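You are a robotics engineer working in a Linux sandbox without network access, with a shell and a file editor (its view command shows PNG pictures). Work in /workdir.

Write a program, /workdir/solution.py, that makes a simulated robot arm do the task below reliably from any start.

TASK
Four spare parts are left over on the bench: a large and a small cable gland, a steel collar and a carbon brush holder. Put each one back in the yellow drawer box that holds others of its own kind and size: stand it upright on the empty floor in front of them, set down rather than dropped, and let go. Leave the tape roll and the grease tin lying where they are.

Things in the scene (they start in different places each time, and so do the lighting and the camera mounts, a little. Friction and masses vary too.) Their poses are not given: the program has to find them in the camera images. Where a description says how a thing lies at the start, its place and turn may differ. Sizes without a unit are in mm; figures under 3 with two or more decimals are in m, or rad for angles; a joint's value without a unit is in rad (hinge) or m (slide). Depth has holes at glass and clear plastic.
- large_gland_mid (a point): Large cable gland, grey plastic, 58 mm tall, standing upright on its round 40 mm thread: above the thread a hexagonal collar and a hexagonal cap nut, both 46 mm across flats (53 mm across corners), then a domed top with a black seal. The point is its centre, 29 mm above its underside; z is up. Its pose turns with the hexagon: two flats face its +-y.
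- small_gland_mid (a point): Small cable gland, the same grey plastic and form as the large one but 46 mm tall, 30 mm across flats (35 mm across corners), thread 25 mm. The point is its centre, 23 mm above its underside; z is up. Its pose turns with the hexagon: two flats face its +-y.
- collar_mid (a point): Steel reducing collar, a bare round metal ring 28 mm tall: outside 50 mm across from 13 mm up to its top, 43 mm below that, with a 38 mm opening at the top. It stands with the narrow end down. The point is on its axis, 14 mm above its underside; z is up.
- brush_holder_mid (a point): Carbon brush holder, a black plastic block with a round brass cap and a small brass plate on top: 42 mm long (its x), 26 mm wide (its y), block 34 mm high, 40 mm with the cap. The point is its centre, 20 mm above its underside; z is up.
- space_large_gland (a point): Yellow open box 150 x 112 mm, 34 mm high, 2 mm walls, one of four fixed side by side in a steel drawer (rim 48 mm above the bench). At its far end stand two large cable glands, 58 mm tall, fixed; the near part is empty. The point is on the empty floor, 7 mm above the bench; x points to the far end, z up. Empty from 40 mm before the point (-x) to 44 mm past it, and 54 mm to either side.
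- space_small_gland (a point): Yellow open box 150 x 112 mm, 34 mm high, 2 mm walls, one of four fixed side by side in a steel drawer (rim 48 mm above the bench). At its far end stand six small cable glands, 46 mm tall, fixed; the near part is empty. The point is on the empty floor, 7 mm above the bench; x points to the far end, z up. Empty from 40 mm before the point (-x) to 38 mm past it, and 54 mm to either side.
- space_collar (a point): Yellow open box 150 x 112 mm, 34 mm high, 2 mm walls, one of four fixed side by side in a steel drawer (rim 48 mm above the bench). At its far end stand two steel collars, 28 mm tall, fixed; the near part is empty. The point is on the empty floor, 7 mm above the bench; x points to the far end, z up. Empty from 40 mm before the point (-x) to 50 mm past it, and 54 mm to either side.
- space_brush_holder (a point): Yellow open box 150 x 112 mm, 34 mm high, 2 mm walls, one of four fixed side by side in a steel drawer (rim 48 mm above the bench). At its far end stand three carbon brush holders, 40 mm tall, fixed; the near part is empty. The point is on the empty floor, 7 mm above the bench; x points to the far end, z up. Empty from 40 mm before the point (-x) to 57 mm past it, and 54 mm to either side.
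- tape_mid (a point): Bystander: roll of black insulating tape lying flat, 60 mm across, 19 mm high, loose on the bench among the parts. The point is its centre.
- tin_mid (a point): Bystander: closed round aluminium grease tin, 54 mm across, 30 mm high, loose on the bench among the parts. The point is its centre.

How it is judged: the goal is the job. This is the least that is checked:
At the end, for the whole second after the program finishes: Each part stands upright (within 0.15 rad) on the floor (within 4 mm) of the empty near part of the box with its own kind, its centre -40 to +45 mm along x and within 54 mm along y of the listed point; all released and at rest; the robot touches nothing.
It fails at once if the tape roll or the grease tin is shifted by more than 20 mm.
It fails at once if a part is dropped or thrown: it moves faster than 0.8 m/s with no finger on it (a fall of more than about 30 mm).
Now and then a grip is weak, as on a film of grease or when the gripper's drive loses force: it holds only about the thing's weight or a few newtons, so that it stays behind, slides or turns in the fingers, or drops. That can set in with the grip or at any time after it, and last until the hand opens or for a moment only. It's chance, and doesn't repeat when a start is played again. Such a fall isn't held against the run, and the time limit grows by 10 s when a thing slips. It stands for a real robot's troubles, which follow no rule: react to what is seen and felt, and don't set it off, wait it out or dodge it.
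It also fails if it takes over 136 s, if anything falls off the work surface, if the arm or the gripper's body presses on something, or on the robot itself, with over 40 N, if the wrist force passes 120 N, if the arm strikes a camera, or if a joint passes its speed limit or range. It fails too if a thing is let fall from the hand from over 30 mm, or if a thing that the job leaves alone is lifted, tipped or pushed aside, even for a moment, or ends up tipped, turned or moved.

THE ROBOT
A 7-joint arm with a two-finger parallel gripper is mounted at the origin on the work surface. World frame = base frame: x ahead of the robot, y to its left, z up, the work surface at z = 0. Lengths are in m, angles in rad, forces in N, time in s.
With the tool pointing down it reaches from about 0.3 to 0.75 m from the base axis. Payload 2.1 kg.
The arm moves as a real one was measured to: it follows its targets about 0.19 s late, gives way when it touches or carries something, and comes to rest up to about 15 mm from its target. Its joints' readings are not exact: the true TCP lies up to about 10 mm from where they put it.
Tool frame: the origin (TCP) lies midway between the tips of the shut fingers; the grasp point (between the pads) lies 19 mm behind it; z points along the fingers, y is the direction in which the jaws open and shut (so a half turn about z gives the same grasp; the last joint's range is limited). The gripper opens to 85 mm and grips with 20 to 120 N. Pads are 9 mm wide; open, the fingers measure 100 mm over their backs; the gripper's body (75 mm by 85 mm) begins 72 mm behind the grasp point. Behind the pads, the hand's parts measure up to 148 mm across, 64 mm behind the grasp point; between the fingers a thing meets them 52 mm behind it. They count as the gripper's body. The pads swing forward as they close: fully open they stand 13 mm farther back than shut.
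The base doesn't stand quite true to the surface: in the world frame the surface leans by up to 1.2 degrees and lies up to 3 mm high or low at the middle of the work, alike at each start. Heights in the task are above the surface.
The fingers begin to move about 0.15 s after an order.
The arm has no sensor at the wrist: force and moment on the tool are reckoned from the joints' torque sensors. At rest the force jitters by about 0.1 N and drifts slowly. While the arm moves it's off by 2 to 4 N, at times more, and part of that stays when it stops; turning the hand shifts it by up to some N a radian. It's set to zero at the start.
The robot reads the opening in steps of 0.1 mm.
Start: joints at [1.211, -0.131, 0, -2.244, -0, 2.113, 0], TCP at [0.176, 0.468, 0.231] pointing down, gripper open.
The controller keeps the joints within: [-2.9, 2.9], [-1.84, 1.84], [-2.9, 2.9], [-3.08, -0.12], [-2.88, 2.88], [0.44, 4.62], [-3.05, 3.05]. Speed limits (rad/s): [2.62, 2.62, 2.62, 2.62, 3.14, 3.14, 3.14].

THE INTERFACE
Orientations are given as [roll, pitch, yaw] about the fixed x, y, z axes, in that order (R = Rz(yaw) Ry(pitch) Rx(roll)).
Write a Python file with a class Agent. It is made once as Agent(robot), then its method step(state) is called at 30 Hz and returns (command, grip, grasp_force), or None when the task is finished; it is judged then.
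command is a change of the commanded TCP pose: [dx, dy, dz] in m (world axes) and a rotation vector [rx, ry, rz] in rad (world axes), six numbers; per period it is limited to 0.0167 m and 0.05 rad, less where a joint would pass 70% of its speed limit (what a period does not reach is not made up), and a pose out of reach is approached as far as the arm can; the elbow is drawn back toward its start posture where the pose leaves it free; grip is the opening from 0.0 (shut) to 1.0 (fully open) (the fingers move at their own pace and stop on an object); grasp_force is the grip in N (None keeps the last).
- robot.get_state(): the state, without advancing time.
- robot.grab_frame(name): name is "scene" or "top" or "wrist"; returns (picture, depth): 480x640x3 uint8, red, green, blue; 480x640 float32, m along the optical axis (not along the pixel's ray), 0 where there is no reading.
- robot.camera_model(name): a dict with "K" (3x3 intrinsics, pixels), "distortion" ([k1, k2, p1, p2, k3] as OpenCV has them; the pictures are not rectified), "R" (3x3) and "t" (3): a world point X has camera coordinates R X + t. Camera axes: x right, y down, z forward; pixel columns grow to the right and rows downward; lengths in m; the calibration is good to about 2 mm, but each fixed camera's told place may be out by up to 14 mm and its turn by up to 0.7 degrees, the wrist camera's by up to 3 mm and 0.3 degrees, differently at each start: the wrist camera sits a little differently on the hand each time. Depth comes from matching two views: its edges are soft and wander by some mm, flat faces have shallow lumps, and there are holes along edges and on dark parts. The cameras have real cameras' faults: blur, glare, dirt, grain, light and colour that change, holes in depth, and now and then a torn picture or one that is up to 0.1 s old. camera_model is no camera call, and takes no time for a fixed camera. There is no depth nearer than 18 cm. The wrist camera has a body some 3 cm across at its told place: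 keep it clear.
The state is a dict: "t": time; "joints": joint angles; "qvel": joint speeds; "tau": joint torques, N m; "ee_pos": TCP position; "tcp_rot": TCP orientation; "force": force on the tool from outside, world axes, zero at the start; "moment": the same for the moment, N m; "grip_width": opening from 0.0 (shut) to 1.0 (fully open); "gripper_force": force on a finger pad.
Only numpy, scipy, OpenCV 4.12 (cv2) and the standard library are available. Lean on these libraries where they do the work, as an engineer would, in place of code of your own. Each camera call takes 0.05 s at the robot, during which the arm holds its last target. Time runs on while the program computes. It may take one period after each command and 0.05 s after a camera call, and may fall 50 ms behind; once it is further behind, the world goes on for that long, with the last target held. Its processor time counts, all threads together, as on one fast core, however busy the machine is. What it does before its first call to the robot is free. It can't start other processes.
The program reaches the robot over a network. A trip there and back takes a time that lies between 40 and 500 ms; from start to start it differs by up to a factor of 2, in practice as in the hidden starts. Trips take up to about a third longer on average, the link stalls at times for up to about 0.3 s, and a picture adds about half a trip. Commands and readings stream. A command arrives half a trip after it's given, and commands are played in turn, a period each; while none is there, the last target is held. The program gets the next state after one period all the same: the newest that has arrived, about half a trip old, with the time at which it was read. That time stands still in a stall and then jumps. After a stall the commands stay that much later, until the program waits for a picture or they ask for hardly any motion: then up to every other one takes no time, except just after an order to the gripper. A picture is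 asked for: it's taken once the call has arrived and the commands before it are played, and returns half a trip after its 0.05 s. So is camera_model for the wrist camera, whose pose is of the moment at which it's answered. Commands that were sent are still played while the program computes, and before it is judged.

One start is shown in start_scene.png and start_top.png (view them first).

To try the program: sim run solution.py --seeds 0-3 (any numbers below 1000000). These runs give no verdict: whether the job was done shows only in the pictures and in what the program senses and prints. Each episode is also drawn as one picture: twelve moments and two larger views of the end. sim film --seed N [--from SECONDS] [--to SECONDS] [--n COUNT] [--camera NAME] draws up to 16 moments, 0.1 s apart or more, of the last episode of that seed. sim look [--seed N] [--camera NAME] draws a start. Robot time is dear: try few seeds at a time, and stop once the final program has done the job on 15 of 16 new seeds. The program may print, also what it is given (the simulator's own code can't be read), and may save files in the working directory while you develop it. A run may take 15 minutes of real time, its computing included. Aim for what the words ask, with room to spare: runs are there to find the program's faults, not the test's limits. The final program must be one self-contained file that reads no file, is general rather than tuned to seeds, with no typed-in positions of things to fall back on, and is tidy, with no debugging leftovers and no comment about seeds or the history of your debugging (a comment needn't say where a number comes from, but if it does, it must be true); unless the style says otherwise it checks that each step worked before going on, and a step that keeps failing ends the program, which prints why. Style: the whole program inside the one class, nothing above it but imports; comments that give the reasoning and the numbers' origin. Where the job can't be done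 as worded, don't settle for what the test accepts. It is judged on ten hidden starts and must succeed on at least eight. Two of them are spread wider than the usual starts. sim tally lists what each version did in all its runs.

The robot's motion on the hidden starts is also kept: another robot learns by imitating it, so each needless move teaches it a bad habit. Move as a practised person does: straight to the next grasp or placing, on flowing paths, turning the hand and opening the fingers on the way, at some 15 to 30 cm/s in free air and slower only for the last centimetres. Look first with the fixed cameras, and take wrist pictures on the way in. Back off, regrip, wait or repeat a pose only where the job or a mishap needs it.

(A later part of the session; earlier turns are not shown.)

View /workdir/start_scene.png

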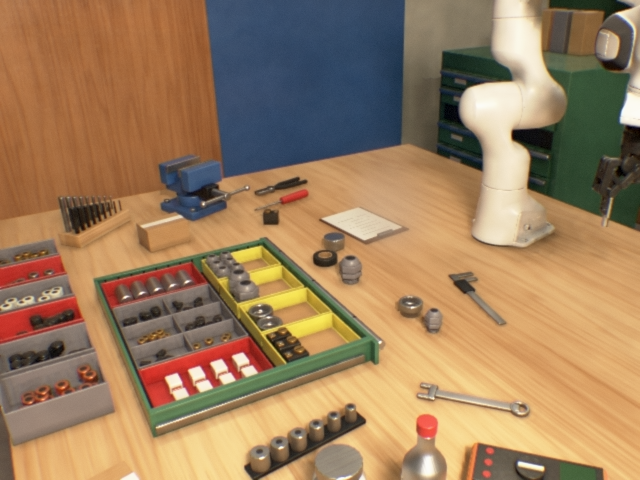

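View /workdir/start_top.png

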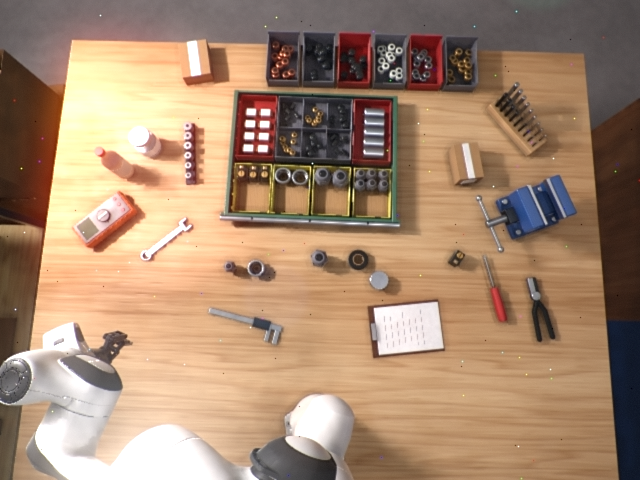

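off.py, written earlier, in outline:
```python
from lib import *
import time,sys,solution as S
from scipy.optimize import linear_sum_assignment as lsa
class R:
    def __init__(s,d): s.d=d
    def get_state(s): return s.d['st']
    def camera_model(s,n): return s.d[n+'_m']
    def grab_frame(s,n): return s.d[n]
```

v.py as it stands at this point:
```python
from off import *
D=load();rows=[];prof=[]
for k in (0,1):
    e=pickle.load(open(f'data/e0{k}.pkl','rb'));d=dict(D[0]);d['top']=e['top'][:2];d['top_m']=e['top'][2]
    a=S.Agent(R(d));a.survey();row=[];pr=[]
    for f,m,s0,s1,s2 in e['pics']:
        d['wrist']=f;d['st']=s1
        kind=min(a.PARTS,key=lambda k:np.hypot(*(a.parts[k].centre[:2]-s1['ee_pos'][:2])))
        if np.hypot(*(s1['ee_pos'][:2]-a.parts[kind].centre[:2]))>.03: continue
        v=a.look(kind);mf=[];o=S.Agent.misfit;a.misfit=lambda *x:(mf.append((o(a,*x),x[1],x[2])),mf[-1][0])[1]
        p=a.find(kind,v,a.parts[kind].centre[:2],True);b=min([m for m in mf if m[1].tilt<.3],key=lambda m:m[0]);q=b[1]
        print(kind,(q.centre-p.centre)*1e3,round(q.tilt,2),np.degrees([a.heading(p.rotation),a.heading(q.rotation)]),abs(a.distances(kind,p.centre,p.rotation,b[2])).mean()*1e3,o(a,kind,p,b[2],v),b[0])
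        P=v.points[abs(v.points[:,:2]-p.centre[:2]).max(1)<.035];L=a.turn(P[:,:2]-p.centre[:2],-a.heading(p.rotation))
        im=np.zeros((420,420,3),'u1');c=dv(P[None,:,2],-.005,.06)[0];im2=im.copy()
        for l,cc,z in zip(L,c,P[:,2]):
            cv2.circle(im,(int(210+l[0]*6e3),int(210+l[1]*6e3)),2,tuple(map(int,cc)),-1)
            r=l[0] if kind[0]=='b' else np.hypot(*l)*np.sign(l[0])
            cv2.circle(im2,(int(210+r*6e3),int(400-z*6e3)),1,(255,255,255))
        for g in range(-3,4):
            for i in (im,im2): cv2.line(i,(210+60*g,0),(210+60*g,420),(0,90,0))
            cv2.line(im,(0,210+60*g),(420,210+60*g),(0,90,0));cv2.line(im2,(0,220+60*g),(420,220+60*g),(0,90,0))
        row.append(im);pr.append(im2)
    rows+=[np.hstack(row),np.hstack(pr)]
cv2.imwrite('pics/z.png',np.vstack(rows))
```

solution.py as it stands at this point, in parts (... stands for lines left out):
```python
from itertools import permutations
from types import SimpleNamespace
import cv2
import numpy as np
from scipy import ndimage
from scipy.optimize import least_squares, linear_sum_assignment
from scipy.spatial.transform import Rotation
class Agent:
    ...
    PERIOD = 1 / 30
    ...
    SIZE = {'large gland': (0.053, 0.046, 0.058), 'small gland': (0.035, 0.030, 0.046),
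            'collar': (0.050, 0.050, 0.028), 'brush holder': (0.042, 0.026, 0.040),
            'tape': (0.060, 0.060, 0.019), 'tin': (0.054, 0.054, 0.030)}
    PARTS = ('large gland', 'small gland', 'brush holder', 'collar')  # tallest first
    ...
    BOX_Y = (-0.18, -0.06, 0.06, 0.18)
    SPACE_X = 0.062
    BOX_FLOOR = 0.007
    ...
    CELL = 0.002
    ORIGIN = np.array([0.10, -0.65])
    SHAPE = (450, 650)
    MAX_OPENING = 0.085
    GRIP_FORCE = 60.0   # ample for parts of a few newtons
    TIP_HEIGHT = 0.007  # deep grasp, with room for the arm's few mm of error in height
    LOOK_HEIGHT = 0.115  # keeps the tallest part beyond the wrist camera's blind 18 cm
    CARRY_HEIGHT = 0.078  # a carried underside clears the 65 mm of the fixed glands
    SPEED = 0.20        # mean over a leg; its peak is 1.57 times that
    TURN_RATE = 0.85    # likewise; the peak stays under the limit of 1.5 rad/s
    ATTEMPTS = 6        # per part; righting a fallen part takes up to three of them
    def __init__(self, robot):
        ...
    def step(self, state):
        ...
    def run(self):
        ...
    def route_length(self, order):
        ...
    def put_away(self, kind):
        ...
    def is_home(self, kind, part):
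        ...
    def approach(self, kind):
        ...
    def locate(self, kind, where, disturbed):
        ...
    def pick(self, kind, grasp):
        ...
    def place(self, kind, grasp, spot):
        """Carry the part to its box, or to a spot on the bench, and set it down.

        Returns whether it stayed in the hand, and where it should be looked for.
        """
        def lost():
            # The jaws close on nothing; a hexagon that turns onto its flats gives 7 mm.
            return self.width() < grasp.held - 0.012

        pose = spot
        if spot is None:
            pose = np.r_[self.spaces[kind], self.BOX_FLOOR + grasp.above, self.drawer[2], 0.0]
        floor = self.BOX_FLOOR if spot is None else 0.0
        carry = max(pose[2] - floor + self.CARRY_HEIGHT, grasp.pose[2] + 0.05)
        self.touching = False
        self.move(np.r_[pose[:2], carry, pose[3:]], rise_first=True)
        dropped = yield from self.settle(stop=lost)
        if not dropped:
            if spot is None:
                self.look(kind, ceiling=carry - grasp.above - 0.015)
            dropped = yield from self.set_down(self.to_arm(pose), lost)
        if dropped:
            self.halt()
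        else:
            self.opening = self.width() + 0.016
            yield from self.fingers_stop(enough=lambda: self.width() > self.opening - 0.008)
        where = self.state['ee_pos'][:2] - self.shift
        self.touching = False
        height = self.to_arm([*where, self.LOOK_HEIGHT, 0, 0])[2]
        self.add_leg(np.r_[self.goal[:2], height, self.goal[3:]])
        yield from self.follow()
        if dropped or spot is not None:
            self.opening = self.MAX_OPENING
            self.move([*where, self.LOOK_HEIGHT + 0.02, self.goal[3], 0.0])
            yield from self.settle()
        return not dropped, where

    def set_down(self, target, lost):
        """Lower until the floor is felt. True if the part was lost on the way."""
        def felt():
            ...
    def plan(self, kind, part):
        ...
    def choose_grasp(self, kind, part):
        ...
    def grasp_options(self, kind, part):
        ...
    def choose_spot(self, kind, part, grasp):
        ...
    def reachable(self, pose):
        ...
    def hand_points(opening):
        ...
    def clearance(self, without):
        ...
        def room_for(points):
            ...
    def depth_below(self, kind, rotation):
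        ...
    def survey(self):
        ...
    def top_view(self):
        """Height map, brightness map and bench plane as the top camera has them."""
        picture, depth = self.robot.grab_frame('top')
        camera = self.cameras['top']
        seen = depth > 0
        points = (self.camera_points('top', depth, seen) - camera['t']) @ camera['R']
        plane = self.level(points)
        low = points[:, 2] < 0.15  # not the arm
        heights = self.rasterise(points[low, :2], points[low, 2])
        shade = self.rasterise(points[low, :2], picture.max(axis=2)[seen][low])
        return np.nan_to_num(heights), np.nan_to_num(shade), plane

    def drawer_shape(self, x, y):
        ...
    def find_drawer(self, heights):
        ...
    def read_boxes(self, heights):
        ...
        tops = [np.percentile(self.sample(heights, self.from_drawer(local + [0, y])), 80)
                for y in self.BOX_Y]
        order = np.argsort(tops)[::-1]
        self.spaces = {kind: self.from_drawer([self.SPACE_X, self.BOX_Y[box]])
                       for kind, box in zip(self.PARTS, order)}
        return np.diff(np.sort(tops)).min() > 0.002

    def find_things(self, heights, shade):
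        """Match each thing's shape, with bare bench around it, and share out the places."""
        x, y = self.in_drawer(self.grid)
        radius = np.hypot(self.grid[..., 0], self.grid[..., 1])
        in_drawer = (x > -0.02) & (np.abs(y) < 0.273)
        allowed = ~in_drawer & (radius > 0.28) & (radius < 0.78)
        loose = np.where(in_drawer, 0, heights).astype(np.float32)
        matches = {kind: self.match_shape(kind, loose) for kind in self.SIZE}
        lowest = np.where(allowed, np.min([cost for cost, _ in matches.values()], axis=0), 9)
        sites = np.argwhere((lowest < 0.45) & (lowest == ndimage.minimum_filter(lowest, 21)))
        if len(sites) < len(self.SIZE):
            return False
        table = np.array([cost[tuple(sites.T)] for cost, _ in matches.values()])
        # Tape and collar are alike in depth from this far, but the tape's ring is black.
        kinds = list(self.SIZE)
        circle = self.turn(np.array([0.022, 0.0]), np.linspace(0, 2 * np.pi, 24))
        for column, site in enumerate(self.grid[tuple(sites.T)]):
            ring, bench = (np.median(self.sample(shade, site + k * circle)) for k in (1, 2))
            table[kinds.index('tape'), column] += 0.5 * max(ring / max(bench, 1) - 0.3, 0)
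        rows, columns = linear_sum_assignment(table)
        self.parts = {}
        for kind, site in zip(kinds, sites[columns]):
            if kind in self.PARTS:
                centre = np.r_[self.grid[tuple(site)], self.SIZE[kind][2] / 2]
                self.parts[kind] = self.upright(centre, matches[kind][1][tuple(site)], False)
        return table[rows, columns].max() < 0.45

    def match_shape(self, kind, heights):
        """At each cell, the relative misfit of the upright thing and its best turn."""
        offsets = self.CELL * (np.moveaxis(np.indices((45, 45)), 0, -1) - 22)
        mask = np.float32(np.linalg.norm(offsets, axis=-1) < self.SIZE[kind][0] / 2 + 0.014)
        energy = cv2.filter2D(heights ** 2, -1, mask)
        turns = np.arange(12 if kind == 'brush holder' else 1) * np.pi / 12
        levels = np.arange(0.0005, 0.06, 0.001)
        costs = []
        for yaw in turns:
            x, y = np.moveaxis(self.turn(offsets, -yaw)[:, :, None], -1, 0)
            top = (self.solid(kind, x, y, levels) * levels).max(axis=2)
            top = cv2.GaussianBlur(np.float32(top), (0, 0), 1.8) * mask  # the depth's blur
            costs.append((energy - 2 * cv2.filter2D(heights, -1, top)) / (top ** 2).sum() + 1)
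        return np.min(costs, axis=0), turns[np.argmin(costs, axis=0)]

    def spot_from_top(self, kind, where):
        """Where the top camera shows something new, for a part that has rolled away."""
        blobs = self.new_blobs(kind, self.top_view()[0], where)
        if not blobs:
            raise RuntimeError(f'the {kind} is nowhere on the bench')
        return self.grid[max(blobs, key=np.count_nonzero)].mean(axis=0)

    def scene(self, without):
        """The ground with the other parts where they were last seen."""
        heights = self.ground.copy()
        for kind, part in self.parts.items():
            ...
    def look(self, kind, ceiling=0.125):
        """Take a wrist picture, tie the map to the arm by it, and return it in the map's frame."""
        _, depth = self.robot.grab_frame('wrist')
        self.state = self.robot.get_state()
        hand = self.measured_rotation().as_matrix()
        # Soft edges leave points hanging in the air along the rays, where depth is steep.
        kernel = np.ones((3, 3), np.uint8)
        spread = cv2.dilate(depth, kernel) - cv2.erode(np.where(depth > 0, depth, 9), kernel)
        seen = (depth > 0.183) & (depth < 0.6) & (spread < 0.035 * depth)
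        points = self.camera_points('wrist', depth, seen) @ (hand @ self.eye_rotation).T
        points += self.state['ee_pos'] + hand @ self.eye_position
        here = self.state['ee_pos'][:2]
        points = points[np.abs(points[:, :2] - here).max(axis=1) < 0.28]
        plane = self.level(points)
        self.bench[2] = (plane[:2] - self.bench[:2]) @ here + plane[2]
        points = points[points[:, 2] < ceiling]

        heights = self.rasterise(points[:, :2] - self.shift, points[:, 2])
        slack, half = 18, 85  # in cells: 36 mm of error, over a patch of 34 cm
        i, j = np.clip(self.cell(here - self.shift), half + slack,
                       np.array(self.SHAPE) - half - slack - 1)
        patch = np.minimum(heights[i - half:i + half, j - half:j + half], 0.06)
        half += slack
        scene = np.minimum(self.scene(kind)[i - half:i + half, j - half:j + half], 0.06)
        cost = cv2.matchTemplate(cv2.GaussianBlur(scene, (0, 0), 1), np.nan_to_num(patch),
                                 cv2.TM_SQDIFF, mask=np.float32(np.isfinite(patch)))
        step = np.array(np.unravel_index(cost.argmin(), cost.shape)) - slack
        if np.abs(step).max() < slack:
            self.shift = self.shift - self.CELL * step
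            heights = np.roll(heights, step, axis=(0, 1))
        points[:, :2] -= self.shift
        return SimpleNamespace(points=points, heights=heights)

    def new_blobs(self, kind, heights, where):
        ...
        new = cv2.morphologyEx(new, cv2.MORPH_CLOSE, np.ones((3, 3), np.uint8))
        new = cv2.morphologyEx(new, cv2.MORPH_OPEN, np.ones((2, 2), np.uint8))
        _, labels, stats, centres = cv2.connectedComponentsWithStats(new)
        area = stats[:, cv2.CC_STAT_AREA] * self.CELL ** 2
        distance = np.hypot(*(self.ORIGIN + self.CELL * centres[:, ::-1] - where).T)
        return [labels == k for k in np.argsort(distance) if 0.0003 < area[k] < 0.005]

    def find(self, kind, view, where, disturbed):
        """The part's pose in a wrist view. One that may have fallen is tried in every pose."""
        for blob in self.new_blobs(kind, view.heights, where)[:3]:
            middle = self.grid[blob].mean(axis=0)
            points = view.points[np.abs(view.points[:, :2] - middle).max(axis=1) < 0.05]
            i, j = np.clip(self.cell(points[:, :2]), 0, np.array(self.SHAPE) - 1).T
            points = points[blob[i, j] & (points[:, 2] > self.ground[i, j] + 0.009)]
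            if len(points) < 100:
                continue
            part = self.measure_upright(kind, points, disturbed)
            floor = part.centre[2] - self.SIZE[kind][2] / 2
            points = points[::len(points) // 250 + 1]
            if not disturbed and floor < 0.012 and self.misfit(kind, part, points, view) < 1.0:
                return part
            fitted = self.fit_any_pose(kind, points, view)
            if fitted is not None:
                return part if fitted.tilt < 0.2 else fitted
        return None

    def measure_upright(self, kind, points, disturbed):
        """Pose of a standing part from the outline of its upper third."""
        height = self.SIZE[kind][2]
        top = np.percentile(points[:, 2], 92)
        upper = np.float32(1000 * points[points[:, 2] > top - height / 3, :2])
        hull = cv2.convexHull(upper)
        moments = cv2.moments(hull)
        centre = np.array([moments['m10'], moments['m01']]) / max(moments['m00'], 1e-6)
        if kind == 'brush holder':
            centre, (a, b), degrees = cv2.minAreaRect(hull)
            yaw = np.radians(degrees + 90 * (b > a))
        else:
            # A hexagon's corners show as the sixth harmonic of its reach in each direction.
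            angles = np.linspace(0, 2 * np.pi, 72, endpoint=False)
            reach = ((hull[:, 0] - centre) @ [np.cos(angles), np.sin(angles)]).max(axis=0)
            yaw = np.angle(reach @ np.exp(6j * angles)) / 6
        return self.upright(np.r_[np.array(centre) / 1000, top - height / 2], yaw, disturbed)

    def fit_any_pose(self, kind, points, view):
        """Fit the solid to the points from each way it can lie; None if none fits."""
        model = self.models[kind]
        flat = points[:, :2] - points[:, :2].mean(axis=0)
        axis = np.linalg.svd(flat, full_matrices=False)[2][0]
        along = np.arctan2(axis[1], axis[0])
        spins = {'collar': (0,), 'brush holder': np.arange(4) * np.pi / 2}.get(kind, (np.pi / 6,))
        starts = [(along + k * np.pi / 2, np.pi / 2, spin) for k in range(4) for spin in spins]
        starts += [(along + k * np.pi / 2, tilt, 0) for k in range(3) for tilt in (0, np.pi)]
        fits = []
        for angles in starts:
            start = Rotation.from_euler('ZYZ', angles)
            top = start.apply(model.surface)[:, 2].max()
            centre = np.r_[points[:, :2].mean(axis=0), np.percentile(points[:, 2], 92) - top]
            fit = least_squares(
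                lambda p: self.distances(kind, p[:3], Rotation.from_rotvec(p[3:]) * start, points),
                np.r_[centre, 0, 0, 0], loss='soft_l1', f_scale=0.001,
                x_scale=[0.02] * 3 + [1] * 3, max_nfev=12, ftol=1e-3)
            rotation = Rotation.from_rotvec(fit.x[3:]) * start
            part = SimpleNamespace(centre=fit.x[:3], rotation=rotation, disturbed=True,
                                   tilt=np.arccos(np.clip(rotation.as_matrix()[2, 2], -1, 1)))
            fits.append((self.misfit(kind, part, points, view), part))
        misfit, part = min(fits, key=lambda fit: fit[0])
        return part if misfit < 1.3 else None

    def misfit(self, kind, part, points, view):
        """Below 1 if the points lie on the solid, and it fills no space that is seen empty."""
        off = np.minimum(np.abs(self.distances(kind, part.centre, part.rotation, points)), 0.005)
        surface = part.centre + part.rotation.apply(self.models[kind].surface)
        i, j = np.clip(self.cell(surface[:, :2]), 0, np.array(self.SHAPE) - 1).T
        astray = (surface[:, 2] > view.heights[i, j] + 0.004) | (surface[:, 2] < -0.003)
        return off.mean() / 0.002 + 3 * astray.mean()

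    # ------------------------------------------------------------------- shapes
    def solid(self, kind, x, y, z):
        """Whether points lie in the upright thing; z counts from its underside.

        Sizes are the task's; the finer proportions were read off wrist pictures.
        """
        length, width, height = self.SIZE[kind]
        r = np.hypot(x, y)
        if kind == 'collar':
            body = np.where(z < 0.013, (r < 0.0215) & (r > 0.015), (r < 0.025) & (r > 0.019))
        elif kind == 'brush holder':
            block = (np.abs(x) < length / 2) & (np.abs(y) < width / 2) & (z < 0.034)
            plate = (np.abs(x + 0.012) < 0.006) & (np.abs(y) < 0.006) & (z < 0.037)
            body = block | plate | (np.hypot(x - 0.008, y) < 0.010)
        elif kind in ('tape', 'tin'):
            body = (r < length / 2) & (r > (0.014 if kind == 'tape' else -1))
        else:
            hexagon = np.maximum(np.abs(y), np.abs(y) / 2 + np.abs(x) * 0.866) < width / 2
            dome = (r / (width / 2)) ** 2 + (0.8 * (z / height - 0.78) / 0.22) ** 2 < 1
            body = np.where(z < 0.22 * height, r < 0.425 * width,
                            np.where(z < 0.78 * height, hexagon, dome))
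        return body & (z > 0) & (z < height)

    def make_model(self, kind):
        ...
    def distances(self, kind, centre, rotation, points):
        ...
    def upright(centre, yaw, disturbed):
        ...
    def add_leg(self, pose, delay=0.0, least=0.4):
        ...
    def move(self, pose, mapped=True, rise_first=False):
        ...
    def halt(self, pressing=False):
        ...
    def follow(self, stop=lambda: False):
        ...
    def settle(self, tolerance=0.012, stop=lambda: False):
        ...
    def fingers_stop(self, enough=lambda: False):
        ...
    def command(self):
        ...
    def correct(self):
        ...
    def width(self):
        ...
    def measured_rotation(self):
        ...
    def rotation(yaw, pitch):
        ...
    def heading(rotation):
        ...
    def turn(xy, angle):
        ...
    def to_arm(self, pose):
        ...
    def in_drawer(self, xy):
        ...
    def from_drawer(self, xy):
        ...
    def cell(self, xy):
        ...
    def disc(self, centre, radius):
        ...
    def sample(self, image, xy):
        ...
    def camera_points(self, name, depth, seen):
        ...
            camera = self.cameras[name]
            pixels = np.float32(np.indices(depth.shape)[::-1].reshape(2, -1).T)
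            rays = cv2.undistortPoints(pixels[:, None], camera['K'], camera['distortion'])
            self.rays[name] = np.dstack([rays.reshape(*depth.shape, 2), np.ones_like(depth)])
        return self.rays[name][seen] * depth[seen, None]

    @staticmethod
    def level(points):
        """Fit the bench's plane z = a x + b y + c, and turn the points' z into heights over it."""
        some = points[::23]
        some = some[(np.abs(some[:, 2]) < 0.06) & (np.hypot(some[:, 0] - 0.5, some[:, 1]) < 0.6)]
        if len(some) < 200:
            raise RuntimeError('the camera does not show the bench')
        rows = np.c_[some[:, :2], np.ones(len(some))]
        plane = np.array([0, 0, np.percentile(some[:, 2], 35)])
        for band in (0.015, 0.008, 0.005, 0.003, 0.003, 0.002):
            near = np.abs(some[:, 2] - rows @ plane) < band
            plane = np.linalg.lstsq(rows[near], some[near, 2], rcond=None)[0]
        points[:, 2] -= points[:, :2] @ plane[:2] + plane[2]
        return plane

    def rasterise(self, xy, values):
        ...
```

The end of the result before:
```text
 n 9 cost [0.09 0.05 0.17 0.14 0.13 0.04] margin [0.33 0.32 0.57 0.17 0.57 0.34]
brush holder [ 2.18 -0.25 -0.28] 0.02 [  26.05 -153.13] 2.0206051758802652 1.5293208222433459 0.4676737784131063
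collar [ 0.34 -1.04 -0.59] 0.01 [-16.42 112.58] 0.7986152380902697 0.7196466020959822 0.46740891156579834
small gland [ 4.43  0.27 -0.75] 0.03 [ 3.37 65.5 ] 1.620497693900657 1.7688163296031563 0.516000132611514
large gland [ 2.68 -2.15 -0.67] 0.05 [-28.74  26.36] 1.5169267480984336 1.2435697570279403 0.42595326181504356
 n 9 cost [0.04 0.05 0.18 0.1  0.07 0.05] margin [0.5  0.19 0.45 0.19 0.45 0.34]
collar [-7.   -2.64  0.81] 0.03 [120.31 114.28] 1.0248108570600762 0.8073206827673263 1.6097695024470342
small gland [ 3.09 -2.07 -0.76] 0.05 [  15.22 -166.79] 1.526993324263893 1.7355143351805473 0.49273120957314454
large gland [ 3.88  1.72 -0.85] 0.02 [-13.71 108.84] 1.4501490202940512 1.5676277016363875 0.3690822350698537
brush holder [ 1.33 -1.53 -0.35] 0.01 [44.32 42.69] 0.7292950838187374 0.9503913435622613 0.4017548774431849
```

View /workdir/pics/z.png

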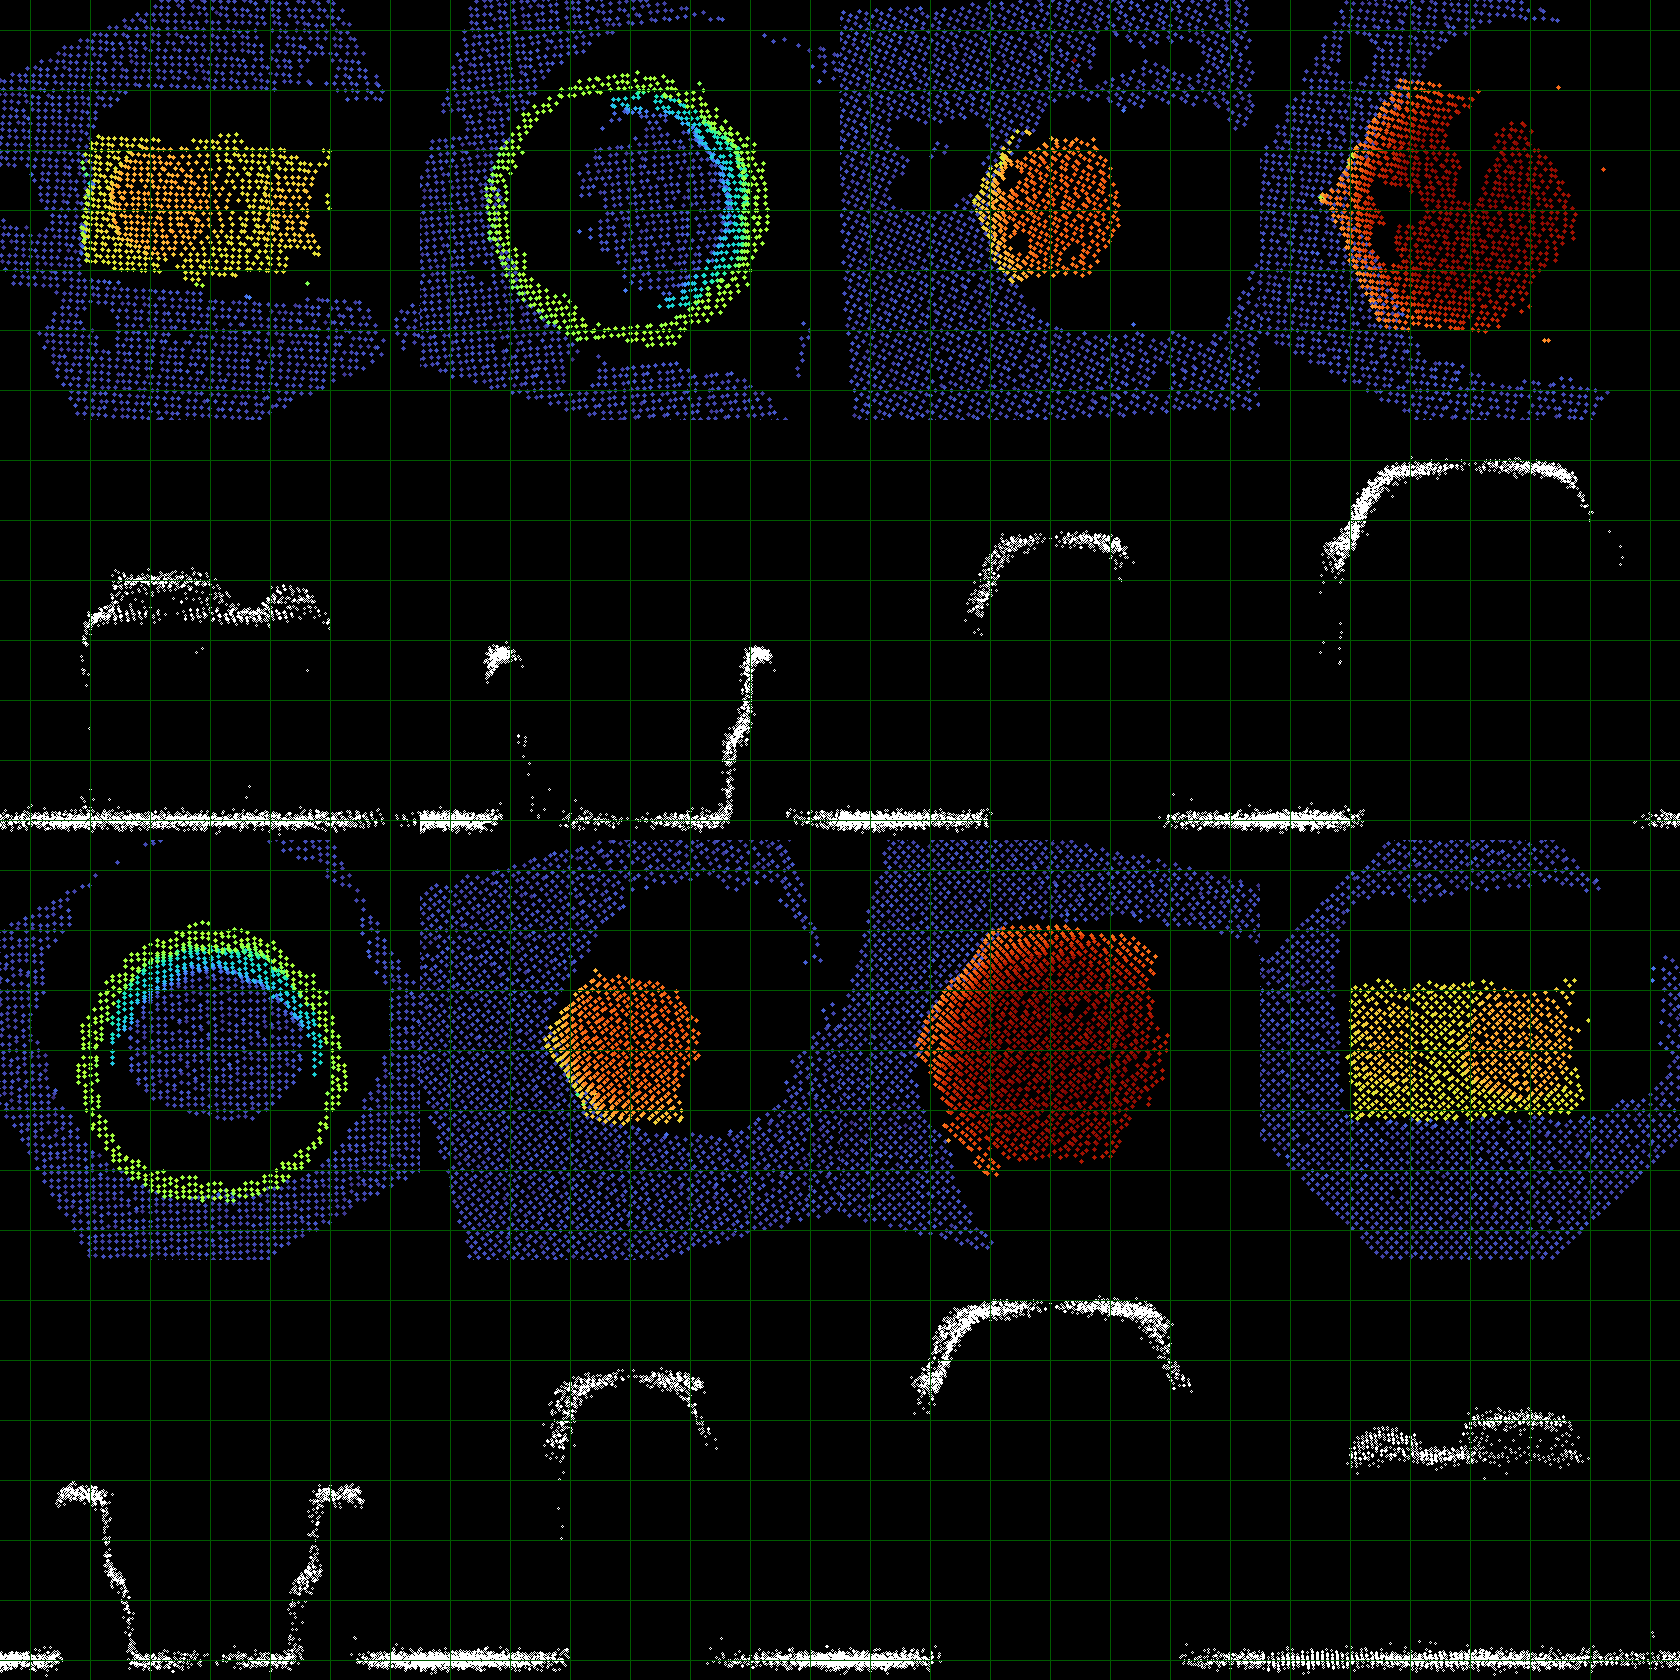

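```bash
cd /workdir; cat > p.py <<'E'
s=open('solution.py').read()
def rep(a,b):
    global s
    assert s.count(a)==1,a
    s=s.replace(a,b)
def between(a,b,new):
    global s
    i=s.index(a);j=s.index(b,i);s=s[:i]+new+s[j:]
E
cat > p1.py <<'E'
exec(open('p.py').read())
between("        # Soft edges leave","        slack, half",'''        here = self.state['ee_pos'][:2]
        seen = (depth > 0.183) & (depth < 0.6)
        points = self.camera_points('wrist', depth, seen) @ (hand @ self.eye_rotation).T
        points += self.state['ee_pos'] + hand @ self.eye_position
        # Soft edges leave points hanging in the air where depth is steep; the rest are firm.
        kernel = np.ones((3, 3), np.uint8)
        spread = cv2.dilate(depth, kernel) - cv2.erode(np.where(depth > 0, depth, 9), kernel)
        firm = (spread < 0.035 * depth)[seen]
        plane = self.level(points, here, 0.3)
        self.bench[2] = (plane[:2] - self.bench[:2]) @ here + plane[2]
        firm &= points[:, 2] < ceiling

        heights = self.rasterise(points[firm, :2] - self.shift, points[firm, 2])
''')
rep("points=points, heights=heights","points=points, firm=firm, heights=heights")
rep("plane = self.level(points)\n        low","plane = self.level(points, (0.5, 0.0), 0.55)\n        low")
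rep("def level(points):","def level(points, middle, radius):")
rep("(np.hypot(some[:, 0] - 0.5, some[:, 1]) < 0.6)]","(np.hypot(*(some[:, :2] - middle).T) < radius)]")
between("    def find(self","    def misfit",'''    def find(self, kind, view, where, disturbed):
        """The part's pose in a wrist view. One that may have fallen is tried in every pose."""
        for blob in self.new_blobs(kind, view.heights, where)[:3]:
            x, y = (view.points[:, :2] - self.grid[blob].mean(axis=0)).T
            near = (np.abs(x) < 0.05) & (np.abs(y) < 0.05)
            points = view.points[near]
            i, j = np.clip(self.cell(points[:, :2]), 0, np.array(self.SHAPE) - 1).T
            raised = points[:, 2] > self.ground[i, j] + 0.009
            firm = points[raised & blob[i, j] & view.firm[near]]
            if len(firm) < 100:
                continue
            top = np.percentile(firm[:, 2], 92)
            fringe = cv2.dilate(np.uint8(blob), np.ones((7, 7), np.uint8))[i, j] > 0
            upper = (points[:, 2] > top - self.SIZE[kind][2] / 3) & (points[:, 2] < top + 0.004)
            middle, yaw = self.outline(kind, points[raised & fringe & upper])
            firm = firm[::len(firm) // 250 + 1]

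            standing = [(yaw + k * np.pi, 0, 0) for k in (0, 1)]
            misfit, part = self.fit(kind, firm, view, np.r_[middle, top], standing)
            if disturbed or misfit > 0.8 or part.tilt > 0.2:
                starts = standing + self.fallen_poses(kind, firm, yaw)
                misfit, part = self.fit(kind, firm, view, np.r_[middle, top], starts)
            if misfit < 1.1:
                return self.upright(part.centre, yaw, disturbed) if part.tilt < 0.2 else part
        return None

    @staticmethod
    def outline(kind, points):
        """Middle and turn of the outline of a part's upper points."""
        hull = cv2.convexHull(np.float32(1000 * points[:, :2]))
        middle, (a, b), degrees = cv2.minAreaRect(hull)
        yaw = np.radians(degrees + 90 * (b > a))
        if kind != 'brush holder':
            # A hexagon's corners show as the sixth harmonic of its reach in each direction.
            angles = np.linspace(0, 2 * np.pi, 72, endpoint=False)
            reach = ((hull[:, 0] - middle) @ [np.cos(angles), np.sin(angles)]).max(axis=0)
            yaw = np.angle(reach @ np.exp(6j * angles)) / 6
        return np.array(middle) / 1000, yaw

    @staticmethod
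    def fallen_poses(kind, points, yaw):
        """ZYZ angles of the ways a part can lie on its side or stand on its head."""
        flat = points[:, :2] - points[:, :2].mean(axis=0)
        x, y = np.linalg.svd(flat, full_matrices=False)[2][0]
        spins = {'collar': (0,), 'brush holder': np.arange(4) * np.pi / 2}.get(kind, (np.pi / 6,))
        lying = [(np.arctan2(y, x) + k * np.pi / 2, np.pi / 2, spin)
                 for k in range(4) for spin in spins]
        return lying + [(yaw, np.pi, 0), (yaw + np.pi, np.pi, 0)]

    def fit(self, kind, points, view, summit, starts):
        """Fit the solid to the points from each start; the best misfit and its pose."""
        fits = []
        for angles in starts:
            start = Rotation.from_euler('ZYZ', angles)
            centre = summit - [0, 0, start.apply(self.models[kind].surface)[:, 2].max()]
            fit = least_squares(
                lambda p: self.distances(kind, p[:3], Rotation.from_rotvec(p[3:]) * start, points),
                np.r_[centre, 0, 0, 0], loss='soft_l1', f_scale=0.001,
                x_scale=[0.02] * 3 + [1] * 3, max_nfev=15, ftol=1e-3)
            rotation = Rotation.from_rotvec(fit.x[3:]) * start
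            part = SimpleNamespace(centre=fit.x[:3], rotation=rotation, disturbed=True,
                                   tilt=np.arccos(np.clip(rotation.as_matrix()[2, 2], -1, 1)))
            fits.append((self.misfit(kind, part, points, view), part))
        return min(fits, key=lambda fit: fit[0])

''')
rep("(r < 0.0215) & (r > 0.015)","(r < 0.0215) & (r > 0.016)")
rep("np.hypot(x - 0.008, y) < 0.010","np.hypot(x - 0.008, y) < 0.009")
rep("(np.abs(x + 0.012) < 0.006)","(np.abs(x + 0.013) < 0.005)")
between("    def find_things","    def spot_from_top",'''    def find_things(self, heights, shade):
        """Match each thing's shape, with bare bench around it, and share out the places."""
        grid = self.grid[::2, ::2]
        x, y = self.in_drawer(grid)
        radius = np.hypot(grid[..., 0], grid[..., 1])
        in_drawer = (x > -0.02) & (np.abs(y) < 0.273)
        allowed = ~in_drawer & (radius > 0.28) & (radius < 0.78)
        loose = np.where(in_drawer, np.float32(0), cv2.GaussianBlur(heights, (0, 0), 0.7)[::2, ::2])
        matches = {kind: self.match_shape(kind, loose) for kind in self.SIZE}
        lowest = np.where(allowed, np.min([cost for cost, _ in matches.values()], axis=0), 9)
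        sites = np.argwhere((lowest < 0.6) & (lowest == ndimage.minimum_filter(lowest, 11)))
        if len(sites) < len(self.SIZE):
            return False
        table = np.array([cost[tuple(sites.T)] for cost, _ in matches.values()])
        # Tape and collar are alike in depth from this far, but the tape's ring is black.
        kinds = list(self.SIZE)
        circle = self.turn(np.array([0.022, 0.0]), np.linspace(0, 2 * np.pi, 24))
        for column, site in enumerate(grid[tuple(sites.T)]):
            ring, bench = (np.median(self.sample(shade, site + k * circle)) for k in (1, 2))
            table[kinds.index('tape'), column] += 0.5 * max(ring / max(bench, 1) - 0.3, 0)
        rows, columns = linear_sum_assignment(table)
        self.parts = {}
        for kind, site in zip(kinds, map(tuple, sites[columns])):
            if kind in self.PARTS:
                centre = np.r_[grid[site], self.SIZE[kind][2] / 2]
                self.parts[kind] = self.upright(centre, matches[kind][1][site], False)
        return table[rows, columns].max() < 0.7

    def match_shape(self, kind, heights):
        """At each 4 mm cell, the misfit of the upright thing and its best turn."""
        offsets = self.CELL * (np.moveaxis(np.indices((45, 45)), 0, -1) - 22)
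        radius = np.linalg.norm(offsets[::2, ::2], axis=-1) - self.SIZE[kind][0] / 2
        mask = np.float32(radius < 0.014)
        energy = cv2.filter2D(heights ** 2, -1, mask)
        turns = np.arange(12 if kind == 'brush holder' else 1) * np.pi / 12
        levels = np.arange(0.0005, 0.06, 0.001)
        costs = []
        for yaw in turns:
            x, y = np.moveaxis(self.turn(offsets, -yaw)[:, :, None], -1, 0)
            top = (self.solid(kind, x, y, levels) * levels).max(axis=2)
            top = cv2.GaussianBlur(np.float32(top), (0, 0), 1.9)[::2, ::2] * mask  # soft edges
            costs.append((energy - 2 * cv2.filter2D(heights, -1, top)) / (top ** 2).sum() + 1)
        # Outlines wander by several mm but heights hold, so the summit counts on its own.
        summit = cv2.dilate(heights, np.uint8(radius < 0))
        return (np.min(costs, axis=0) + np.abs(summit - top.max() - 0.002) / 0.04,
                turns[np.argmin(costs, axis=0)])

''')
open('solution.py','w').write(s)
E
python3 p1.py; export OMP_NUM_THREADS=1 OPENBLAS_NUM_THREADS=1; python3 off.py | grep ' n'; cat > v.py <<'E'
from off import *
D=load()
for k in (0,1):
    e=pickle.load(open(f'data/e0{k}.pkl','rb'));d=dict(D[0]);d['top']=e['top'][:2];d['top_m']=e['top'][2]
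    a=S.Agent(R(d));t=time.process_time();a.survey();print(time.process_time()-t)
    for f,m,s0,s1,s2 in e['pics']:
        d['wrist']=f;d['st']=s1
        kind=min(a.PARTS,key=lambda k:np.hypot(*(a.parts[k].centre[:2]-s1['ee_pos'][:2])))
        t=time.process_time();v=a.look(kind);t1=time.process_time()
        mf=[];o=S.Agent.misfit;a.misfit=lambda *x:(mf.append(o(a,*x)),mf[-1])[1]
        ol=[];a.outline=lambda *x:(ol.append(S.Agent.outline(*x)),ol[-1])[1]
        p=a.find(kind,v,a.parts[kind].centre[:2],False);t2=time.process_time()
        print(kind,'%.2f %.2f'%(t1-t,t2-t1),'shift',a.shift*1e3,None if p is None else (p.centre*1e3,(ol[-1][0]-p.centre[:2])*1e3,round(np.degrees(a.heading(p.rotation)),1),p.tilt),np.array(mf[:2]),len(mf))
        if np.hypot(*(s1['ee_pos'][:2]-a.parts[kind].centre[:2]))<.03:
            mf.clear();t=time.process_time();p=a.find(kind,v,a.parts[kind].centre[:2],True);print('    any',p.tilt,np.array(mf[2:]))
E
python3 v.py
```

```text
 n 7 cost [0.07 0.08 0.24 0.2  0.07 0.06] margin [1.46 0.42 0.4  0.42 0.4  0.6 ]
 n 9 cost [0.09 0.13 0.24 0.15 0.15 0.08] margin [0.44 0.38 0.16 0.38 0.16 0.56]
 n 10 cost [0.08 0.12 0.26 0.13 0.13 0.08] margin [0.52 0.53 0.3  0.49 0.47 0.39]
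 n 11 cost [0.1  0.05 0.19 0.14 0.1  0.11] margin [0.66 0.52 0.39 0.29 0.37 0.41]
 n 9 cost [0.15 0.1  0.18 0.14 0.1  0.07] margin [0.7  0.43 0.37 0.52 0.37 0.48]
 n 9 cost [0.07 0.12 0.15 0.13 0.13 0.08] margin [1.13 0.31 0.4  0.31 0.42 0.49]
 n 9 cost [0.08 0.07 0.25 0.15 0.12 0.04] margin [0.47 0.57 0.24 0.5  0.24 0.37]
 n 9 cost [0.07 0.18 0.15 0.1  0.08 0.11] margin [1.11 0.56 0.45 0.51 0.45 0.3 ]
 n 9 cost [0.06 0.12 0.17 0.11 0.15 0.06] margin [1.23 0.48 0.49 0.48 0.3  0.43]
 n 10 cost [0.04 0.08 0.29 0.12 0.12 0.08] margin [1.24 0.5  0.4  0.5  0.46 0.43]
 n 7 cost [0.05 0.08 0.22 0.16 0.13 0.12] margin [1.15 0.5  0.44 0.41 0.44 0.63]
 n 9 cost [0.1  0.22 0.18 0.07 0.23 0.06] margin [0.44 0.3  0.64 0.3  0.54 0.7 ]
 n 8 cost [0.07 0.08 0.17 0.11 0.12 0.07] margin [1.29 0.49 0.49 0.49 0.46 0.46]
 n 9 cost [0.08 0.05 0.15 0.15 0.17 0.07] margin [1.47 0.64 0.46 0.64 0.5  0.68]
 n 9 cost [0.07 0.08 0.26 0.18 0.16 0.13] margin [0.48 0.51 0.25 0.48 0.25 0.28]
 n 11 cost [0.07 0.11 0.24 0.07 0.13 0.1 ] margin [0.51 0.48 0.33 0.48 0.46 0.41]
 n 9 cost [0.15 0.1  0.18 0.14 0.1  0.07] margin [0.7  0.43 0.37 0.52 0.37 0.48]
0.260310099
brush holder 0.05 0.02 shift [ 20. -18.] (array([396.23, 235.77,  20.13]), array([-0.02, -0.01]), np.float64(28.2), 0) [1.03 0.52] 2
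    any 0 [1.03 0.52 1.19 1.66 1.31 1.65 2.01 1.57 2.02 1.68 1.42 1.78 1.34 1.83 2.1  1.56 2.04 1.52 0.94 1.04]
collar 0.03 0.02 shift [ 16. -24.] (array([426.17, 120.59,  13.66]), array([0.98, 0.21]), np.float64(-3.8), 0) [0.45 0.47] 2
    any 0 [0.45 0.47 1.96 1.48 2.03 2.04 0.92 0.91]
small gland 0.03 0.07 shift [ 14. -22.] (array([432.61,  49.48,  23.74]), array([-8.4 , -2.52]), np.float64(-8.3), 0) [0.85 0.84] 10
small gland 0.03 0.02 shift [ 18. -22.] (array([429.83,  48.12,  23.46]), array([-1.4, -0.3]), np.float64(7.5), 0) [0.48 0.49] 2
    any 0 [0.48 0.49 1.65 1.68 1.35 1.66 0.63 0.64]
large gland 0.03 0.02 shift [ 14. -26.] (array([ 436.02, -160.19,   29.41]), array([-1.86,  2.04]), np.float64(-24.4), 0) [0.41 0.42] 2
    any 0 [0.41 0.42 1.5  1.01 1.1  1.35 0.63 0.61]
large gland 0.03 0.02 shift [ 20. -28.] (array([ 428.82, -158.64,   29.65]), array([-2.66,  1.72]), np.float64(-21.6), 0) [0.44 0.45] 2
large gland 0.03 0.02 shift [ 16. -28.] (array([ 434.77, -158.41,   29.46]), array([-0.55,  1.2 ]), np.float64(-24.8), 0) [0.44 0.45] 2
collar 0.03 0.02 shift [ 18. -26.] (array([425.95, 120.12,  12.07]), array([-1.15,  0.05]), np.float64(28.1), 0) [0.59 0.58] 2
collar 0.03 0.02 shift [ 18. -26.] (array([426.61, 119.42,  11.77]), array([-0.66,  0.12]), np.float64(-9.8), 0) [0.58 0.58] 2
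 n 7 cost [0.07 0.08 0.24 0.2  0.07 0.06] margin [1.46 0.42 0.4  0.42 0.4  0.6 ]
0.26489143199999976
collar 0.06 0.02 shift [ 0. -2.] (array([415.7 , 227.56,  13.8 ]), array([ 1.71, -0.05]), np.float64(5.4), 0) [0.58 0.57] 2
    any 0 [0.58 0.57 2.31 1.97 1.57 2.36 0.67 0.68]
small gland 0.03 0.02 shift [ 0. -4.] (array([522.42, 181.78,  23.46]), array([-0.84,  0.68]), np.float64(19.2), 0) [0.53 0.5 ] 2
    any 0 [0.53 0.5  1.62 1.28 1.74 1.45 0.61 0.61]
collar 0.04 0.02 shift [-2.  0.] (array([418.07, 222.05,  13.75]), array([0.96, 1.22]), np.float64(-26.7), 0) [0.43 0.43] 2
large gland 0.03 0.02 shift [ 2. -8.] (array([ 502.57, -137.49,   29.37]), array([-1.01, -0.53]), np.float64(-9.1), 0) [0.37 0.37] 2
    any 0 [0.37 0.37 1.47 0.58 1.37 1.25 0.68 0.67]
large gland 0.03 0.02 shift [ 0. -8.] (array([ 503.63, -140.21,   29.63]), array([-0.84,  0.07]), np.float64(-10.1), 0) [0.47 0.48] 2
brush holder 0.03 0.02 shift [ 0. -6.] (array([ 552.55, -335.54,   20.18]), array([0.37, 0.47]), np.float64(40.9), 0) [0.44 0.97] 2
    any 0 [0.44 0.97 1.1  1.55 1.07 1.75 1.7  1.54 1.71 1.45 1.13 1.92 1.21 1.62 1.98 2.   2.   2.01 1.27 1.19]
large gland 0.03 0.02 shift [ 0. -8.] (array([ 504.55, -139.81,   29.28]), array([-0.17,  0.02]), np.float64(-10.4), 0) [0.44 0.45] 2
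small gland 0.03 0.02 shift [ 0. -4.] (array([521.58, 181.05,  23.51]), array([-0.07, -1.13]), np.float64(18.6), 0) [0.46 0.45] 2
small gland 0.03 0.02 shift [ 2. -4.] (array([520.74, 180.26,  23.55]), array([-0.02, -1.03]), np.float64(15.2), 0) [0.42 0.44] 2
```

```bash
cd /workdir; cat > p1.py <<'E'
exec(open('p.py').read())
rep('''            fits.append((self.misfit(kind, part, points, view), part))''','''            # The two ends look much alike from above, and landing on its head is rare.
            fits.append((self.misfit(kind, part, points, view) + 0.05 * (part.tilt > 2.5), part))''')
open('solution.py','w').write(s)
E
python3 p1.py; cat > wrap.txt <<'E'

import pickle, os, time
Base=Agent
class Proxy:
    def __init__(s,r,a): s.r=r;s.a=a
    def get_state(s): return s.r.get_state()
    def camera_model(s,n): return s.r.camera_model(n)
    def grab_frame(s,n):
        f=s.r.grab_frame(n);s.a.frames.append((n,f,s.r.get_state()));return f
class Agent(Base):
    def __init__(s,r):
        s.frames=[];s.log=[];s.ev=[];super().__init__(Proxy(r,s));s.st0=s.state
        np.set_printoptions(precision=1,suppress=True,linewidth=200)
    def say(s,*a): print('%.1f'%s.state['t'],*a)
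    def step(s,st):
        c=super().step(st);s.log.append((st,s.reference.copy(),s.bias.copy(),s.opening,s.touching))
        if c is None:
            n='/workdir/data/r%s.pkl'%os.urandom(2).hex();print(n)
            pickle.dump(dict(log=s.log,frames=s.frames,cams=s.cameras,st0=s.st0),open(n,'wb'))
        return c
    def fit(s,*a):
        r=super().fit(*a);s.mf=r[0];return r
    def find(s,k,v,w,d):
        s.mf=-1;p=super().find(k,v,w,d)
        if p is None: s.say(' NOT FOUND',k,s.mf)
        else: s.say(' see',k,p.centre*1e3,'tilt %.2f mf %.2f'%(p.tilt,s.mf),'shift',s.shift*1e3,'inbox',s.turn(p.centre[:2]-s.spaces[k],-s.drawer[2])*1e3)
        return p
    def pick(s,k,g):
        s.cur=g;r=yield from super().pick(k,g)
        s.say(' pick',r,'yaw %.2f pitch %.2f open %.0f room %.0f w %.1f F %.0f'%(g.pose[3],g.pose[4],g.opening*1e3,g.room*1e3,s.width()*1e3,s.state['gripper_force']),'err',(s.state['ee_pos']-s.to_arm(g.pose)[:3])*1e3,s.state['force'])
        return r
    def set_down(s,t,l):
        r=yield from super().set_down(t,l)
        s.say(' down lost',r,'w %.1f F %.0f'%(s.width()*1e3,s.state['gripper_force']),'err',(s.state['ee_pos']-t[:3])*1e3,s.state['force']);return r
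E
cat > go.sh <<'E'
cat solution.py wrap.txt $2 > dev.py; sim run dev.py --seeds $1
E
sh go.sh 0-1
```

```text
seed 0: ran (63.23 s, 1.34 s of it while the program computed)
  peaks (forces smoothed over 0.04 s; joint_speed as a share of its limit): {'wrist_N': 9.43, 'joint_speed': 0.53}
  printed:
    2.8  see collar [416.9 227.9  13.6] tilt 0.00 mf 0.56 shift [ 0. -2.] inbox [-246.   278.9]
    4.6  pick True yaw 0.04 pitch 0.00 open 74 room 40 w 45.1 F 61 err [ 2.6  0.7 -0.9] [ 3.3 -3.9 -1.3]
    8.7  down lost False w 45.1 F 61 err [ 2.5  1.3 -7.3] [ 2.1 -3.7  1.8]
    9.8  see collar [643.1 -68.5  14.7] tilt 0.00 mf 0.55 shift [-4. -4.] inbox [4.7 2.9]
    10.8  see collar [641.9 -67.9  14.7] tilt 0.00 mf 0.51 shift [ 0. -6.] inbox [3.5 3.4]
    12.6  pick True yaw -0.31 pitch 0.00 open 66 room 9 w 44.4 F 62 err [ 3.4 -1.4  4.6] [ 3.9 -4.9 -2.3]
    15.4  down lost False w 44.4 F 63 err [-3.7 -0.3 -1.2] [-0.6 -4.   5.2]
    16.5  see collar [633.9 -73.3  14.9] tilt 0.00 mf 0.55 shift [-2. -4.] inbox [-4.1 -2.7]
    17.6  see collar [633.7 -74.   15.9] tilt 0.00 mf 0.67 shift [ 0. -6.] inbox [-4.2 -3.4]
    19.5  pick True yaw -0.34 pitch 0.00 open 66 room 9 w 44.7 F 59 err [ 4.5 -1.9  5.1] [ 4.6 -4.6 -1.8]
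    22.1  down lost False w 44.7 F 59 err [-1.   0.4 -1.9] [-0.4 -2.5  8.6]
    23.1  see collar [635.  -70.6  15.1] tilt 0.00 mf 0.51 shift [-2. -6.] inbox [-3.2  0.1]
    24.1  see collar [634.2 -71.8  15. ] tilt 0.00 mf 0.55 shift [ 0. -6.] inbox [-3.9 -1.2]
    25.9  pick True yaw -0.35 pitch 0.00 open 66 room 11 w 44.5 F 62 err [3.6 0.4 3.8] [ 3.9 -5.6 -1.5]
    29.1  down lost False w 44.3 F 67 err [-1.   0.5 -1.5] [ 2.4 -4.8  3. ]
    30.7  see collar [638.6 -70.7  15. ] tilt 0.00 mf 0.50 shift [ 0. -6.] inbox [0.4 0.3]
    31.7  see collar [637.8 -71.9  15.5] tilt 0.00 mf 0.62 shift [ 0. -6.] inbox [-0.3 -0.9]
    33.5  pick True yaw 0.08 pitch 0.00 open 66 room 9 w 45.1 F 62 err [ 3.4 -0.   2.7] [ 3.3 -3.5 -2. ]
    35.9  down lost False w 45.1 F 62 err [-3.1  1.4 -2.5] [ 1.  -4.7  4.6]
    37.0  see collar [636.1 -67.5  14.9] tilt 0.00 mf 0.51 shift [-2. -6.] inbox [-2.3  3.3]
    38.0  see collar [634.9 -68.7  16.7] tilt 0.00 mf 0.63 shift [ 0. -6.] inbox [-3.4  2. ]
    40.2  see brush holder [ 551.9 -337.3   20.1] tilt 0.00 mf 0.41 shift [ 2. -4.] inbox [ -63.3 -152.8]
    42.1  pick True yaw 0.73 pitch 0.00 open 50 room 29 w 23.6 F 60 err [ 5.5 -2.2 -0.5] [ 1.3 -0.  -2.7]
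    45.2  down lost False w 23.6 F 61 err [-1.6 -2.7 -1.3] [-0.1 -5.3  8.2]
    46.4  see brush holder [ 627.2 -195.9   27.2] tilt 0.00 mf 0.40 shift [-2. -6.] inbox [-0.3 -5.4]
    47.8  see large gland [ 505.4 -140.7   29.3] tilt 0.00 mf 0.41 shift [ 0. -8.] inbox [-126.4 -200.8]
    49.7  pick True yaw -0.14 pitch 0.00 open 70 room 13 w 49.0 F 60 err [ 6.  -2.1  3.1] [ 4.  -3.5 -1.1]
    53.2  down lost False w 49.0 F 62 err [ 1.1 -0.6 -3.1] [-0.1 -3.8 15.4]
    54.3  see large gland [645.8  46.2  31.5] tilt 0.00 mf 0.40 shift [-2. -4.] inbox [-2.4 -2.6]
    55.8  see small gland [522.5 180.8  23.4] tilt 0.00 mf 0.54 shift [ 2. -4.] inbox [-136.8    1. ]
    57.8  pick True yaw 0.32 pitch 0.00 open 54 room 26 w 28.2 F 56 err [5.6 2.  4.2] [ 3.1 -2.2 -1. ]
    60.5  down lost False w 28.2 F 57 err [-4.   0.1  2.4] [ 3.2 -5.2  3.8]
    61.5  see small gland [652.3 170.1  30.4] tilt 0.00 mf 0.33 shift [ 0. -2.] inbox [-6.5  1.4]
    All four parts stand in their boxes.
    /workdir/data/r4b76.pkl
seed 1: ran (34.36 s, 0.88 s of it while the program computed)
  peaks (forces smoothed over 0.04 s; joint_speed as a share of its limit): {'wrist_N': 14.66, 'joint_speed': 0.49}
  printed:
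    2.7  see brush holder [399.2 236.5  20.2] tilt 0.00 mf 0.47 shift [ 18. -18.] inbox [-137.2  -28.9]
    4.4  pick True yaw 0.52 pitch 0.00 open 50 room 19 w 23.5 F 60 err [3.6 1.8 1.2] [-2.7 -0.2 -2.1]
    7.2  down lost False w 23.5 F 62 err [-3.  -2.2  0.1] [-7.5 -2.6 12.5]
    8.3  see brush holder [528.9 272.2  26.9] tilt 0.00 mf 0.42 shift [ 18. -20.] inbox [-5.3 -2.6]
    10.1  see small gland [427.8  46.   23.4] tilt 0.00 mf 0.59 shift [ 18. -22.] inbox [-122.3 -100.9]
    12.0  pick True yaw 0.10 pitch 0.00 open 54 room 11 w 30.2 F 59 err [4.9 0.1 3.4] [-3.4 -0.8 -0.8]
    15.0  down lost False w 30.2 F 61 err [-1.  -0.4 -2.7] [-7.3 -2.5 14.4]
    16.1  see small gland [540.6 151.8  24.9] tilt 0.00 mf 0.45 shift [ 18. -24.] inbox [-2.3 -3.4]
    17.1  see small gland [541.9 151.5  26.5] tilt 0.00 mf 0.54 shift [ 18. -24.] inbox [-1.  -3.9]
    18.3  see collar [426.6 118.3  13.6] tilt 0.00 mf 0.54 shift [ 18. -22.] inbox [-118.4   91.3]
    20.3  pick True yaw -0.01 pitch 0.00 open 74 room 25 w 44.2 F 61 err [4.8 2.1 5.4] [-3.   0.5 -3. ]
    23.2  down lost False w 44.2 F 63 err [-1.7 -0.3 -0.8] [-6.1  1.4 10.8]
    24.2  see collar [550.   33.2  15.5] tilt 0.00 mf 0.47 shift [ 16. -24.] inbox [-1.3 -2.4]
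    25.3  see collar [549.1  35.8  19.2] tilt 0.00 mf 0.59 shift [ 18. -28.] inbox [-2.1  0.2]
    27.0  see large gland [ 435.4 -157.4   29.5] tilt 0.00 mf 0.34 shift [ 16. -28.] inbox [-129.2  -64.3]
    29.1  pick True yaw 0.60 pitch 0.00 open 70 room 23 w 49.9 F 64 err [ 3.8 -2.   6.2] [-0.8  1.3 -1. ]
    31.8  down lost False w 49.9 F 65 err [-4.1 -1.8  6.1] [-5.7  0.6  7.9]
    32.8  see large gland [560.3 -91.3  36.5] tilt 0.00 mf 0.32 shift [ 16. -28.] inbox [ 0.  -7.3]
    All four parts stand in their boxes.
    /workdir/data/r3a07.pkl
seed 0 drawn, picture: /workdir/pics/film_20_0.png
seed 1 drawn, picture: /workdir/pics/film_20_1.png
2 run
```

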